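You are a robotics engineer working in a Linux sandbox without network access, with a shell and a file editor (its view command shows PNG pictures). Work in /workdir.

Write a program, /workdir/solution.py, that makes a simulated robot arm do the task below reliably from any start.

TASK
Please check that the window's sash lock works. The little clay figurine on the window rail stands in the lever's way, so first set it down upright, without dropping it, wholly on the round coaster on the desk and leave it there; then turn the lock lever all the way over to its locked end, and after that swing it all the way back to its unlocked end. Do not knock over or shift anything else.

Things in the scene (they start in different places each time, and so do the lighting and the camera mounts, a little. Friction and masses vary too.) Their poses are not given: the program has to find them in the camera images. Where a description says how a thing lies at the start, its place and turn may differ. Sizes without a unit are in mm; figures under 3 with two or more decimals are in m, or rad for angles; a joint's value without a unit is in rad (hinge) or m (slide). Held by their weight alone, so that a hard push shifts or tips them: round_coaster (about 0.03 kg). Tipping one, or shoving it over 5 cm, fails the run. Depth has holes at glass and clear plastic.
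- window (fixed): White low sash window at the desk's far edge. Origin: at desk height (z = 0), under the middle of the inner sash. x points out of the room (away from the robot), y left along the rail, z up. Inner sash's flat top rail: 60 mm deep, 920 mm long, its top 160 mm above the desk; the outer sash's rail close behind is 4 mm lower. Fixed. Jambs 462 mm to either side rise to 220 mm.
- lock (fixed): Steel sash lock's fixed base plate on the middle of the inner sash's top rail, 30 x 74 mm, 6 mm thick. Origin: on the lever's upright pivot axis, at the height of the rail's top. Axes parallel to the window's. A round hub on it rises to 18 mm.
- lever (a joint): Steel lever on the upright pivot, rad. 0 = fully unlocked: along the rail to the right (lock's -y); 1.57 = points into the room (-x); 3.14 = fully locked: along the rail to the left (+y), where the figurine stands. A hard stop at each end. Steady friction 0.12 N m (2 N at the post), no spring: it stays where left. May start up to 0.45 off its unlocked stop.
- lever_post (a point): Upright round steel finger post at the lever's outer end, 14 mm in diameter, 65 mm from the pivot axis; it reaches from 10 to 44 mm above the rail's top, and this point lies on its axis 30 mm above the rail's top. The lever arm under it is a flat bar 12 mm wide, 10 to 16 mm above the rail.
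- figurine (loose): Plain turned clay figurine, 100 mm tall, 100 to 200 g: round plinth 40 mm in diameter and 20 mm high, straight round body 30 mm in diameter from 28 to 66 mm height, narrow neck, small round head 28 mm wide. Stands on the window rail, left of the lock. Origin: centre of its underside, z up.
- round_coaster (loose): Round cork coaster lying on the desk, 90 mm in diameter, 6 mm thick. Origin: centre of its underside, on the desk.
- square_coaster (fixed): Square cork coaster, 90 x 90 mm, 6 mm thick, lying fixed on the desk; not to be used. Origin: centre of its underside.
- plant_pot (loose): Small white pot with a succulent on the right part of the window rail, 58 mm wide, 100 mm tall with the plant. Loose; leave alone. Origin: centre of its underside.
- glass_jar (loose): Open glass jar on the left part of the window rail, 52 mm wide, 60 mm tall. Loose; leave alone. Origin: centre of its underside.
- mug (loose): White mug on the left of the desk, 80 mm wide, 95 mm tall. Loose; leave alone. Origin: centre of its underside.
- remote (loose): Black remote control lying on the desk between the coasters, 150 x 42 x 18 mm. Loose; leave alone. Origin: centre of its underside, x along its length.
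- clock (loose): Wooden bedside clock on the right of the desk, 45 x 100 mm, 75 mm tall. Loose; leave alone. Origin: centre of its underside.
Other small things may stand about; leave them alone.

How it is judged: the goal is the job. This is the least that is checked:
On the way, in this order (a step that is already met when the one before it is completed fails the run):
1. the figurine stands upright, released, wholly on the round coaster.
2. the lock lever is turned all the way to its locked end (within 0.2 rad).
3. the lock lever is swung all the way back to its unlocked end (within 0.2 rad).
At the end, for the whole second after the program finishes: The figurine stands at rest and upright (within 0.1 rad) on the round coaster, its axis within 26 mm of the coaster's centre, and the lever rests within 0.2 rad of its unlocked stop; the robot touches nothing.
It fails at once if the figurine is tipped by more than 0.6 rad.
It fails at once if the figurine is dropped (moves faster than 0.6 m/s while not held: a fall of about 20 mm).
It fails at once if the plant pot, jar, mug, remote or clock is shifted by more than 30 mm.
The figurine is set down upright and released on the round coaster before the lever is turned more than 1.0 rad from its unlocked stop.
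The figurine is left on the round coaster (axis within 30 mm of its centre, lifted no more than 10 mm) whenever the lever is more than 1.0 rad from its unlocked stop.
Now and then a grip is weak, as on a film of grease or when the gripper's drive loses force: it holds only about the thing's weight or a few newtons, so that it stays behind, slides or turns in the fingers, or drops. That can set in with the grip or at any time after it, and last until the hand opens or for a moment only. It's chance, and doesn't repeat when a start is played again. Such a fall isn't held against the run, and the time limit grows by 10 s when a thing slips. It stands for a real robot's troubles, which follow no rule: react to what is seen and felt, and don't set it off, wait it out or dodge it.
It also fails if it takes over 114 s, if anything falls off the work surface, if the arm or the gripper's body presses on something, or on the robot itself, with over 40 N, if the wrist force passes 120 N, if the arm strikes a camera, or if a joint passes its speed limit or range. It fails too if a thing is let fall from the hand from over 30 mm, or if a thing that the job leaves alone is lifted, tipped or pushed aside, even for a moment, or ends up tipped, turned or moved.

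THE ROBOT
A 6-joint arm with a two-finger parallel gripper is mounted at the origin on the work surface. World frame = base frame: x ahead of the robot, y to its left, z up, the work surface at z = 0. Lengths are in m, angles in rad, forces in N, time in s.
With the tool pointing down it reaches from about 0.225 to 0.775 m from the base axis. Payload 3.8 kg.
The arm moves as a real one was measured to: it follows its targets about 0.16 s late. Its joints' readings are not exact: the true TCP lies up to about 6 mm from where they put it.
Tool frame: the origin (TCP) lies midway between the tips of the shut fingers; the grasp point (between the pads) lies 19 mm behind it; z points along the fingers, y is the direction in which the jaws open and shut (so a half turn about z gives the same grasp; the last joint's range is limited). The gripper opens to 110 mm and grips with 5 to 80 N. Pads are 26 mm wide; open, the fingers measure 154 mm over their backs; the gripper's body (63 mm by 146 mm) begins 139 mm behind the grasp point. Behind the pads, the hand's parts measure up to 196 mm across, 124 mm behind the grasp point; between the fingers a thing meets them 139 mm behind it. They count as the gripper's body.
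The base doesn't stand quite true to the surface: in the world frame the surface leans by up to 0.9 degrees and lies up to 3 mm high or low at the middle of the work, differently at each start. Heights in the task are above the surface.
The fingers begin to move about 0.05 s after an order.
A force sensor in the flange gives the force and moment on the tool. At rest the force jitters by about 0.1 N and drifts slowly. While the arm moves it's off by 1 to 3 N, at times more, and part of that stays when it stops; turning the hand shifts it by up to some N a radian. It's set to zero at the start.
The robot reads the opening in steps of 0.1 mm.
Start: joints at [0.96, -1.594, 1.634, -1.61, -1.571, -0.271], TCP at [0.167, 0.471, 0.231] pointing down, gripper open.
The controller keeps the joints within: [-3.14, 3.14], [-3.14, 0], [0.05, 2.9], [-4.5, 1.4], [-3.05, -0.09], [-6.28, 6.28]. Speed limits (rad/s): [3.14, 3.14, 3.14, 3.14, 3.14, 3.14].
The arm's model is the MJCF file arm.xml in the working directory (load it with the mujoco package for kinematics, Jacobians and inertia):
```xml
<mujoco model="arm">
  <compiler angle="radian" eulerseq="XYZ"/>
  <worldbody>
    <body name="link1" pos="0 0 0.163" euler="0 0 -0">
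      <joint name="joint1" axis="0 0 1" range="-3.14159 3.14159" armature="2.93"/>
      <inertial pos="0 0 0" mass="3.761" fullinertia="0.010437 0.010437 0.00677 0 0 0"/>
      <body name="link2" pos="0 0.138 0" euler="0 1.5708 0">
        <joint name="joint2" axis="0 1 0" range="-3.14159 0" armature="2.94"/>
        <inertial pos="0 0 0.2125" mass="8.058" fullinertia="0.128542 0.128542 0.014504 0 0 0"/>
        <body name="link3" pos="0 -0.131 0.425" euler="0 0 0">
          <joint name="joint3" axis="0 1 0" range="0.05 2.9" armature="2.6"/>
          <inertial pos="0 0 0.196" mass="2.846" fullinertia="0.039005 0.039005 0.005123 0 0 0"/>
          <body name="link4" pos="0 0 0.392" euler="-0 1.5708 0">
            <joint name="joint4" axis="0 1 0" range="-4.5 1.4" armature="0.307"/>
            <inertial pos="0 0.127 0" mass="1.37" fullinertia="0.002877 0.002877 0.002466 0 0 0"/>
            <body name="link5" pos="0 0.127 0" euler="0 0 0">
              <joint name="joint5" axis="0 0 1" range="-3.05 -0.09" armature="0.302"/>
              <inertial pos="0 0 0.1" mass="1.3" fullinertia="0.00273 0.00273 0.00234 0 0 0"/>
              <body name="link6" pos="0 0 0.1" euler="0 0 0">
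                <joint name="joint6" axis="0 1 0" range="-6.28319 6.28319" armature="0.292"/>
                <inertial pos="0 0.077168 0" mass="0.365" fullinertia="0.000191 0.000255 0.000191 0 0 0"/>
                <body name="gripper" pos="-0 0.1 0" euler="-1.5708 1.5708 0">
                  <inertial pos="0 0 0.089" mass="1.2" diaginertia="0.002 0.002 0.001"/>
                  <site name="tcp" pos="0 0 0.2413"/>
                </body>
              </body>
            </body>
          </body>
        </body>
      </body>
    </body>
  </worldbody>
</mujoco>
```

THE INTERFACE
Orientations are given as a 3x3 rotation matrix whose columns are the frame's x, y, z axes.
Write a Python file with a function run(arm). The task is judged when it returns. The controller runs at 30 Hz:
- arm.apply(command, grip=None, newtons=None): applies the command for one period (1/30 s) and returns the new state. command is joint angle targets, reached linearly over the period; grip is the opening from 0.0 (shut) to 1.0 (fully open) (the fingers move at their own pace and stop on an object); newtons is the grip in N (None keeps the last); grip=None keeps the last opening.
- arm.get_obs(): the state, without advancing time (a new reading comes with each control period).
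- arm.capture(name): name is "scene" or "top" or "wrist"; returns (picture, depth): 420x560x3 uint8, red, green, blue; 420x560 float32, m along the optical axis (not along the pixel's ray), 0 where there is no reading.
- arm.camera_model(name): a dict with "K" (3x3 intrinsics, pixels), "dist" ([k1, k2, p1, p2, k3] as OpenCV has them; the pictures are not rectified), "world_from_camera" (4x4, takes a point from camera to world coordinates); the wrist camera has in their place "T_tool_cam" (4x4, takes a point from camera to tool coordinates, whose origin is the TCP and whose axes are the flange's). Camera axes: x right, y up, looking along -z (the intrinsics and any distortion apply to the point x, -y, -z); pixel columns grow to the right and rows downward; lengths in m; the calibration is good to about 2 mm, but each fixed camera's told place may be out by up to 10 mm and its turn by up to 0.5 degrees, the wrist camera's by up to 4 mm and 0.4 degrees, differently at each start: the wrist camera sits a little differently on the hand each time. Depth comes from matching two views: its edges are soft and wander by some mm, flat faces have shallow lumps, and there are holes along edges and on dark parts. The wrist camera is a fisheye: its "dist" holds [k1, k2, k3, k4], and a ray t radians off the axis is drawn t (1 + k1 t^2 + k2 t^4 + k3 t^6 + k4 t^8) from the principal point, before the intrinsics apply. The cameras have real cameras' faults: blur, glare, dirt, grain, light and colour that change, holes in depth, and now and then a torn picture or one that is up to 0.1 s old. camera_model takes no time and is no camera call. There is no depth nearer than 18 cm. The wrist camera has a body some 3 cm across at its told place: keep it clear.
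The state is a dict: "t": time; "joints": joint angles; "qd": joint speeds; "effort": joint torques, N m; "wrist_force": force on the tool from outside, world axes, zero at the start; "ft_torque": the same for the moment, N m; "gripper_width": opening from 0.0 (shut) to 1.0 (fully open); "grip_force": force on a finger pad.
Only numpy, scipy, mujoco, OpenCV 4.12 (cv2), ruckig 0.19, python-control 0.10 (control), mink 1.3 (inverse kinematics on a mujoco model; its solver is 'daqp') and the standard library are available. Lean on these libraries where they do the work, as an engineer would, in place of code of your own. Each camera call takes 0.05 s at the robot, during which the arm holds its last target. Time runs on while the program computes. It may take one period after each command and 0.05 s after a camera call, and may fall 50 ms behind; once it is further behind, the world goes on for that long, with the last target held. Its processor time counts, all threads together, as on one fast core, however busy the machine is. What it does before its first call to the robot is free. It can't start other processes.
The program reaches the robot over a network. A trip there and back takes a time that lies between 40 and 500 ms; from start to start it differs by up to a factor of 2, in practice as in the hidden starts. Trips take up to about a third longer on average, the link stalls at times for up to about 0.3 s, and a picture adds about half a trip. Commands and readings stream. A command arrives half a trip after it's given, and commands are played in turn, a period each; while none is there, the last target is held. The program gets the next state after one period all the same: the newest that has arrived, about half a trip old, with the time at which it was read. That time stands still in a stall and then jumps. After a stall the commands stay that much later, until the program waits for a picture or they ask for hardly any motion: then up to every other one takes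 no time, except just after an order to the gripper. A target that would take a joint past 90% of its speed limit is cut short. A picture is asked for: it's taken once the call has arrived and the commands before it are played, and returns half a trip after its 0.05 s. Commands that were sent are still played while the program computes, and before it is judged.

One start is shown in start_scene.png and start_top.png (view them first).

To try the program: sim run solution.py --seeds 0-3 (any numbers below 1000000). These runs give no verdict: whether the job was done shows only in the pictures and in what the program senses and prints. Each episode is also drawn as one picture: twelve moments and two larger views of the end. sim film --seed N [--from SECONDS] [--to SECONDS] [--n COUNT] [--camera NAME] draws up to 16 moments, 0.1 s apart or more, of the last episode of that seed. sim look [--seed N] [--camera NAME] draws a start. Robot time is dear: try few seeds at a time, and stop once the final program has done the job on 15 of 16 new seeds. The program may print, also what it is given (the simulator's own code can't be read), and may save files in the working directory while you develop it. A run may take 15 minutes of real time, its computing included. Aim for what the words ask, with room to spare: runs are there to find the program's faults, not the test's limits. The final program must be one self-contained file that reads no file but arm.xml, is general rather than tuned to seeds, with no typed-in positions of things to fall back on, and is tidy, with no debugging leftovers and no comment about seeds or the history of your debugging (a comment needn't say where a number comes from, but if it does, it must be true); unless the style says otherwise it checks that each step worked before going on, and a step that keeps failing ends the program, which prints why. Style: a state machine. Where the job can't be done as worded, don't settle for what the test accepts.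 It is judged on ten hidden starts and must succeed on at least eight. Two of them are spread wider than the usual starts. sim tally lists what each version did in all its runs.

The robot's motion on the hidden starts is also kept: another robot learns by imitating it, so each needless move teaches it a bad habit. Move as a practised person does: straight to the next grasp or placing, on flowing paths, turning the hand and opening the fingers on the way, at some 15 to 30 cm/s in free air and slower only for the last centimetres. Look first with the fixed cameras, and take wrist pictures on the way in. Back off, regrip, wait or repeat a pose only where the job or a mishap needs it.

View /workdir/start_scene.png

View /workdir/start_top.png

```bash
cd /workdir; ls -la; sim --help; cat arm.xml | head -5; nproc; python -V
```

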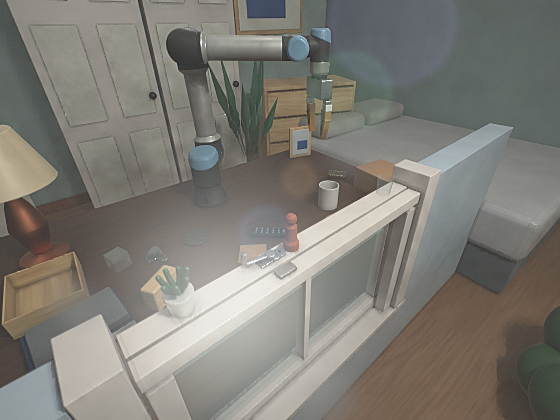

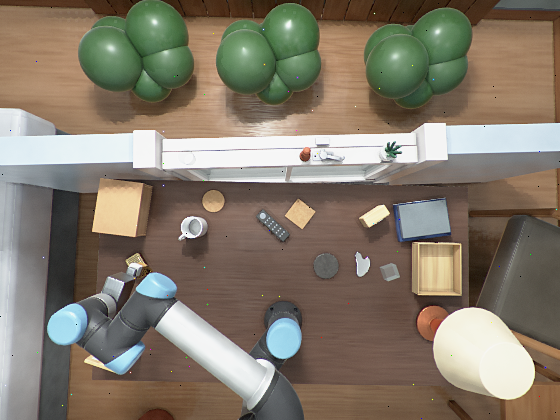

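```text
total 676
drwxr-xr-x  3 agent agent   4096 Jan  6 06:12 .
drwxr-xr-x 23 root  root    4096 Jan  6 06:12 ..
-rw-r--r--  1 agent agent   1907 Jan  1  1970 arm.xml
drwxr-xr-x  2 agent agent   4096 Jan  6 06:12 pics
-rw-r--r--  1 agent agent 337310 Jan  1  1970 start_scene.png
-rw-r--r--  1 agent agent 334774 Jan  1  1970 start_top.png
usage: sim [-h] {run,look,film,tally} ...

positional arguments:
  {run,look,film,tally}

options:
  -h, --help            show this help message and exit
<mujoco model="arm">
  <compiler angle="radian" eulerseq="XYZ"/>
  <worldbody>
    <body name="link1" pos="0 0 0.163" euler="0 0 -0">
      <joint name="joint1" axis="0 0 1" range="-3.14159 3.14159" armature="2.93"/>
4
Python 3.13.15
```

```bash
cd /workdir; for c in run look film tally; do sim $c --help; done; ls pics; sim tally
```

```text
usage: sim run [-h] [--seeds SEEDS] [--film] program

positional arguments:
  program

options:
  -h, --help     show this help message and exit
  --seeds SEEDS
  --film
usage: sim look [-h] [--seed SEED] [--camera CAMERA]

options:
  -h, --help       show this help message and exit
  --seed SEED
  --camera CAMERA
usage: sim film [-h] [--seed SEED] [--from START] [--to STOP] [--n N]
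                [--camera CAMERA]

options:
  -h, --help       show this help message and exit
  --seed SEED
  --from START
  --to STOP
  --n N
  --camera CAMERA
usage: sim tally [-h] [program]

positional arguments:
  program

options:
  -h, --help  show this help message and exit
no runs yet
```

```bash
cd /workdir; mkdir -p data; cat > probe.py <<'E'
import pickle, numpy as np, os, time
def run(arm):
    d={}
    d['obs']=arm.get_obs()
    for n in ('top','scene','wrist'):
        d[n]=arm.capture(n); d[n+'_m']=arm.camera_model(n)
        print(n, arm.get_obs()['t'])
    k=len(os.listdir('data'))
    pickle.dump(d,open(f'data/p{k}.pkl','wb'))
    if k==0:
        print(d['obs'],d['top_m'],d['scene_m'],d['wrist_m'])
    print(k)
E
time sim run probe.py --seeds 0-7; ls data pics
```

```text
seed 0: ran (2.3 s)
  peaks (forces smoothed over 0.04 s; joint_speed as a share of its limit): {'wrist_N': 0.03, 'joint_speed': 0.0}
  printed:
    top 0.25
    scene 0.575
    wrist 0.9
    3
seed 1: ran (2.73 s)
  peaks (forces smoothed over 0.04 s; joint_speed as a share of its limit): {'wrist_N': 0.02, 'joint_speed': 0.0}
  printed:
    top 0.325
    scene 0.8083
    wrist 1.275
    2
seed 2: ran (2.24 s)
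  peaks (forces smoothed over 0.04 s; joint_speed as a share of its limit): {'wrist_N': 0.04, 'joint_speed': 0.0}
  printed:
    top 0.225
    scene 0.5333
    wrist 0.8583
    {'t': 0.0, 'joints': array([ 0.9597  , -1.594296,  1.6338  , -1.610304, -1.5708  , -0.271296]), 'qd': array([-0.00022325, -0.00036789,  0.00049018,  0.00015626,  0.00080813,
           -0.00038292]), 'effort': array([ 9.09975065e-02, -2.38880462e+01, -2.45081426e+01, -2.80501970e+00,
           -1.83006467e-02, -2.05635008e-02]), 'wrist_force': array([0., 0., 0.]), 'ft_torque': array([-0.0001149,  0.0010874,  0.00082  ]), 'grip_force': 0.0, 'gripper_width': 1.0005882352941176} {'K': array([[320.55625,   0.     , 281.67   ],
           [  0.     , 320.6525 , 203.83875],
           [  0.     ,   0.     ,   1.     ]]), 'dist': array([-0.0326 ,  0.03686, -0.00016, -0.00024, -0.01284]), 'world_from_camera': array([[ 0.01389907,  0.99691729, -0.07721877,  0.37144803],
           [-0.99980009,  0.01496626,  0.01325878,  0.02807867],
           [ 0.01437358,  0.07701905,  0.99692601,  1.2971187 ],
           [ 0.        ,  0.        ,  0.        ,  1.        ]])} {'K': array([[290.65555556,   0.        , 279.5       ],
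           [  0.        , 290.65555556, 209.5       ],
           [  0.        ,   0.        ,   1.        ]]), 'dist': array([ 0.001 , -0.0002,  0.    ,  0.    ,  0.    ]), 'world_from_camera': array([[ 0.5838595 , -0.45019438,  0.67559833,  1.06320459],
           [ 0.81182042,  0.33140041, -0.48075084, -0.41958999],
           [-0.00746224,  0.82915547,  0.55896827,  0.62111308],
           [ 0.        ,  0.        ,  0.        ,  1.        ]])} {'K': array([[187.1975,   0.    , 282.09  ],
           [  0.    , 187.5125, 201.065 ],
           [  0.    ,   0.    ,   1.    ]]), 'dist': array([-0.018  , -0.00667,  0.00139, -0.0001 ]), 'T_tool_cam': array([[-2.94726160e-04, -9.77626254e-01, -2.10349283e-01,
            -6.94661991e-02],
           [-9.99999820e-01,  1.78104909e-04,  5.73360987e-04,
            -6.55257995e-03],
           [-5.23068514e-04,  2.10349414e-01, -9.77626130e-01,
            -2.20187321e-01],
           [ 0.00000000e+00,  0.00000000e+00,  0.00000000e+00,
             1.00000000e+00]])}
    0
seed 3: ran (2.39 s)
  peaks (forces smoothed over 0.04 s; joint_speed as a share of its limit): {'wrist_N': 0.03, 'joint_speed': 0.0}
  printed:
    top 0.25
    scene 0.6167
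    wrist 0.9917
    1
seed 4: ran (2.75 s)
  peaks (forces smoothed over 0.04 s; joint_speed as a share of its limit): {'wrist_N': 0.04, 'joint_speed': 0.0}
  printed:
    top 0.35
    scene 0.825
    wrist 1.2833
    4
seed 5: ran (2.61 s)
  peaks (forces smoothed over 0.04 s; joint_speed as a share of its limit): {'wrist_N': 0.03, 'joint_speed': 0.0}
  printed:
    top 0.3083
    scene 0.7417
    wrist 1.1667
    6
seed 6: ran (2.19 s)
  peaks (forces smoothed over 0.04 s; joint_speed as a share of its limit): {'wrist_N': 0.06, 'joint_speed': 0.0}
  printed:
    top 0.2083
    scene 0.5083
    wrist 0.8083
    5
seed 7: ran (2.82 s)
  peaks (forces smoothed over 0.04 s; joint_speed as a share of its limit): {'wrist_N': 0.05, 'joint_speed': 0.0}
  printed:
    top 0.3417
    scene 0.875
    wrist 1.3667
    7
8 run
data:
p0.pkl
p1.pkl
p2.pkl
p3.pkl
p4.pkl
p5.pkl
p6.pkl
p7.pkl

pics:

real	0m22.814s
user	0m0.054s
sys	0m0.012s
```

```bash
cd /workdir; cat > v.py <<'E'
import pickle,cv2,numpy as np
D=[pickle.load(open(f'data/p{k}.pkl','rb')) for k in range(8)]
for n in ('top','scene','wrist'):
    im=[d[n][0][:,:,::-1] for d in D]
    cv2.imwrite(f'pics/{n}.png',np.vstack([np.hstack(im[i:i+2]) for i in (0,2,4,6)]))
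for d in D: print(d['top_m']['world_from_camera'][:3,3],d['scene_m']['world_from_camera'][:3,3],d['wrist_m']['T_tool_cam'][:3,3])
E
python v.py; ls -R | head -40
```

View /workdir/pics/top.png

View /workdir/pics/scene.png

View /workdir/pics/wrist.png

```text
[0.37144803 0.02807867 1.2971187 ] [ 1.06320459 -0.41958999  0.62111308] [-0.0694662  -0.00655258 -0.22018732]
[0.36813859 0.01943543 1.29442837] [ 1.0560238  -0.43035752  0.63102364] [-0.06947027 -0.00656011 -0.22018458]
[0.37594441 0.02759843 1.28889306] [ 1.05875721 -0.44224354  0.59337758] [-0.06947098 -0.0065587  -0.2201854 ]
[0.38271847 0.00383023 1.27270786] [ 1.04699838 -0.42786065  0.64163906] [-0.06947061 -0.00656321 -0.22018318]
[0.37319733 0.01627381 1.29338537] [ 1.0680694  -0.40210858  0.62797383] [-0.06947223 -0.0065588  -0.22018562]
[0.41110419 0.0087236  1.28662293] [ 1.05619717 -0.42656885  0.62962372] [-0.06947132 -0.00655935 -0.22018516]
[0.3723191  0.02060238 1.27773273] [ 1.05523729 -0.44019994  0.6201112 ] [-0.06946606 -0.00655545 -0.22018591]
[ 3.46777447e-01 -5.13004771e-04  1.27359872e+00] [ 1.03576828 -0.44369692  0.60121314] [-0.06947464 -0.00655585 -0.22018756]
.:
arm.xml
data
pics
probe.py
start_scene.png
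start_top.png
v.py

./data:
p0.pkl
p1.pkl
p2.pkl
p3.pkl
p4.pkl
p5.pkl
p6.pkl
p7.pkl

./pics:
scene.png
top.png
wrist.png
```

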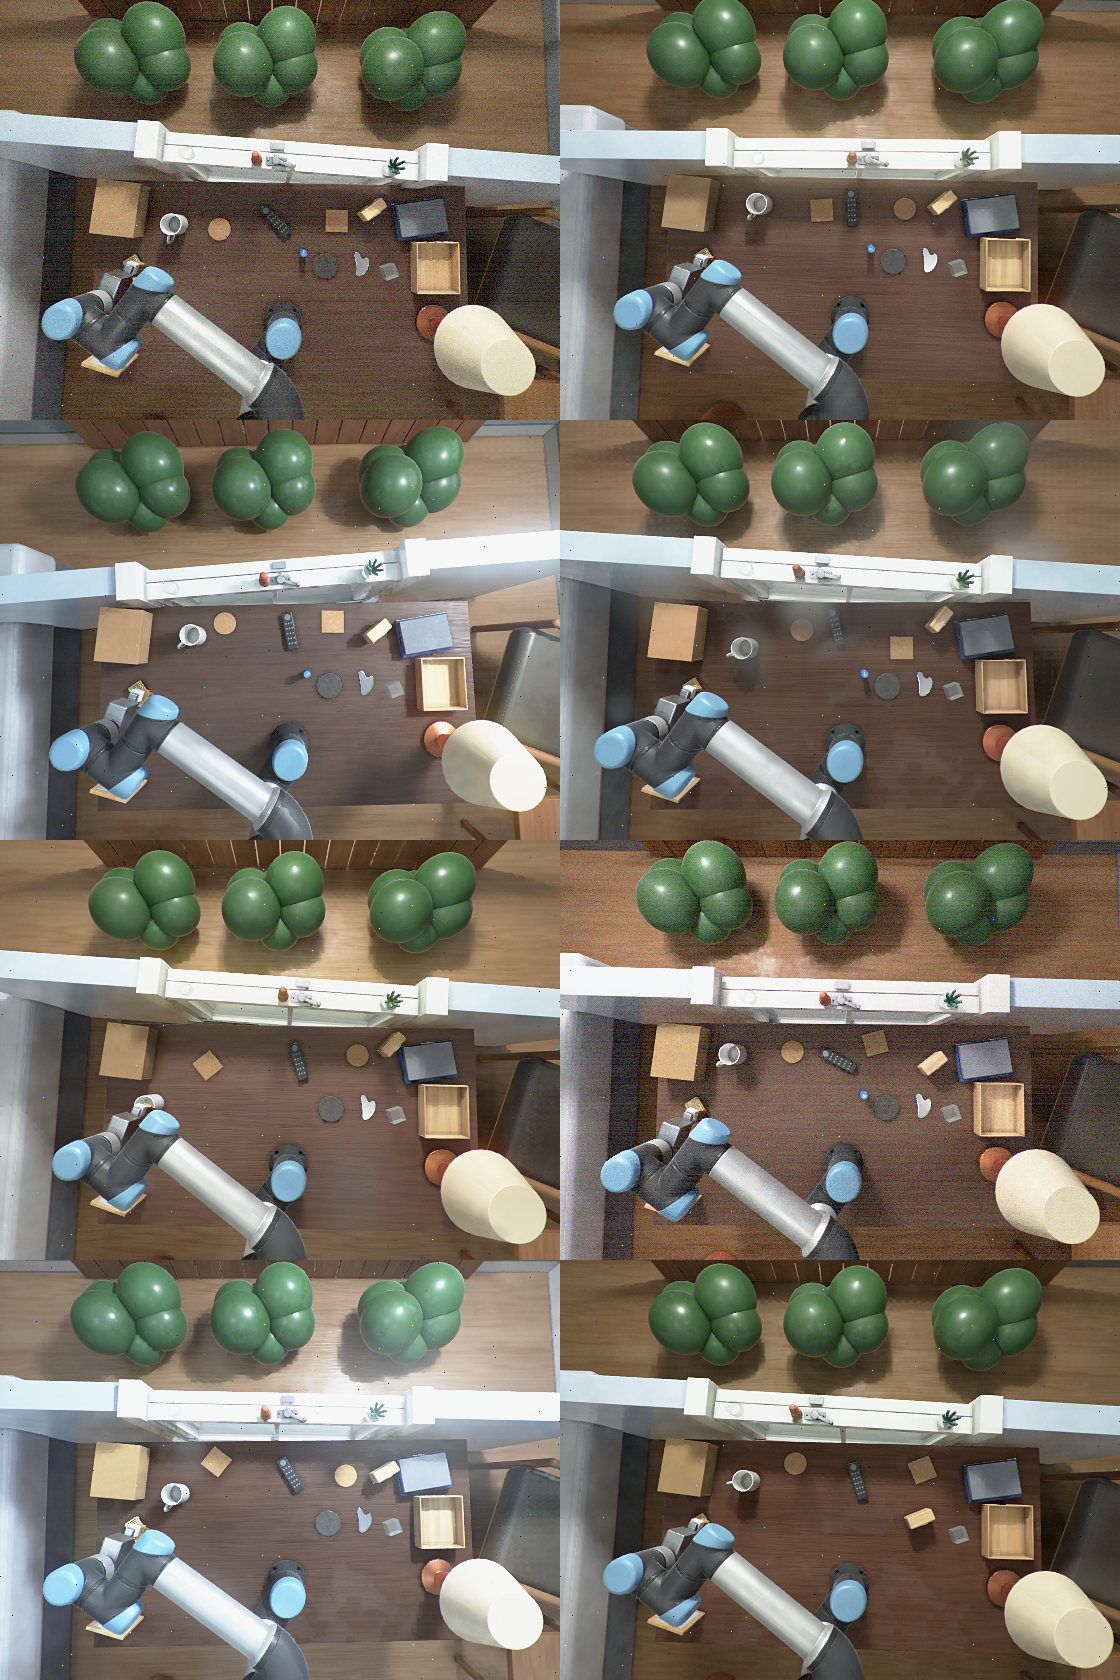

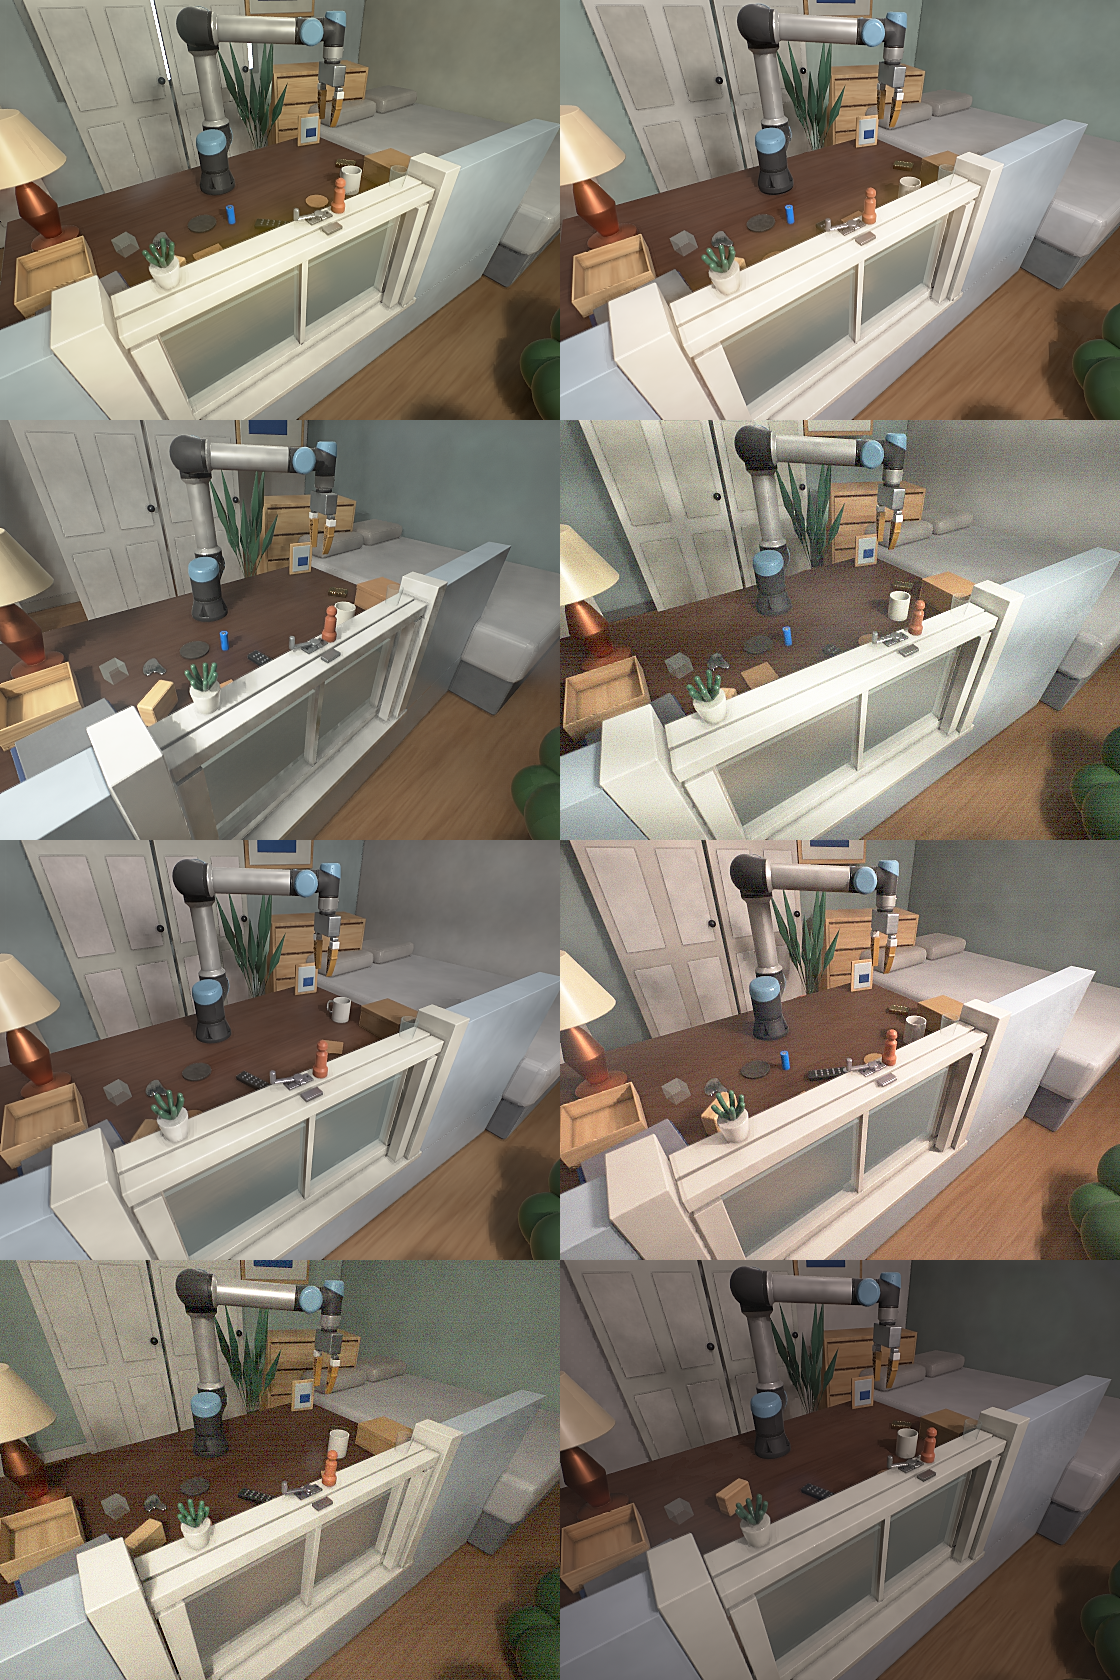

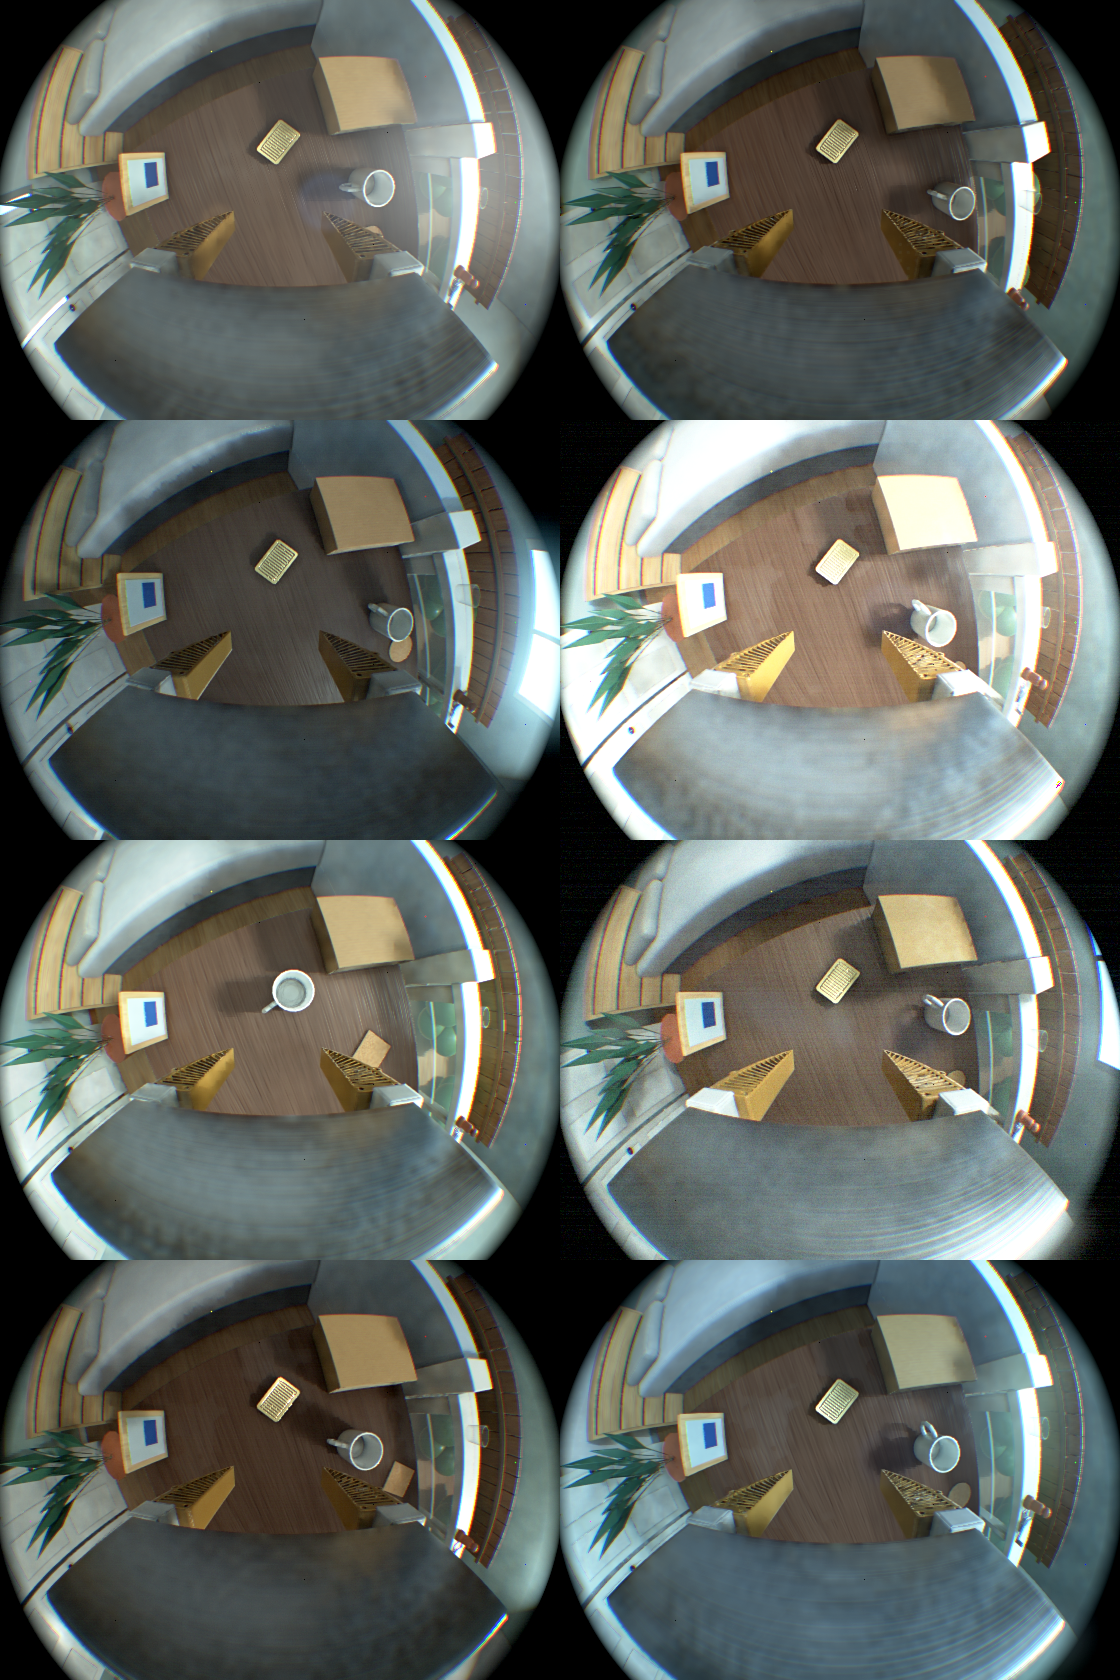

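```bash
cd /workdir; cat > v2.py <<'E'
import pickle,cv2,numpy as np
D=[pickle.load(open(f'data/p{k}.pkl','rb')) for k in range(8)]
def cloud(d,n):
    m=d[n+'_m']; img,dep=d[n]
    v,u=np.mgrid[:420,:560]
    p=cv2.undistortPoints(np.c_[u.ravel(),v.ravel()].astype(float)[:,None],m['K'],m['dist'])[:,0]
    P=np.c_[p[:,0],-p[:,1],-np.ones(len(p))]*dep.reshape(-1,1)
    T=m['world_from_camera']
    return (P@T[:3,:3].T+T[:3,3]).reshape(420,560,3),dep>0
if __name__=='__main__':
  rows=[]
  for d in D[:4]:
    P,ok=cloud(d,'top')
    z=cv2.applyColorMap(np.clip((P[...,2]+.02)/.3*255,0,255).astype('u1'),cv2.COLORMAP_TURBO); z[~ok]=0
    s=np.s_[110:290,120:440]
    rows.append(cv2.resize(np.hstack([d['top'][0][...,::-1][s],z[s]]),None,fx=2.5,fy=2.5,interpolation=cv2.INTER_NEAREST))
  cv2.imwrite('pics/a.png',np.vstack(rows))
  rows=[]
  for d in D[:4]:
    P,ok=cloud(d,'scene')
    z=cv2.applyColorMap(np.clip((P[...,2]-.13)/.15*255,0,255).astype('u1'),cv2.COLORMAP_TURBO); z[~ok]=0
    s=np.s_[165:255,250:400]
    rows.append(cv2.resize(np.hstack([d['scene'][0][...,::-1][s],z[s]]),None,fx=5,fy=5,interpolation=cv2.INTER_NEAREST))
  cv2.imwrite('pics/b.png',np.vstack(rows))
E
python v2.py
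```

View /workdir/pics/a.png

View /workdir/pics/b.png

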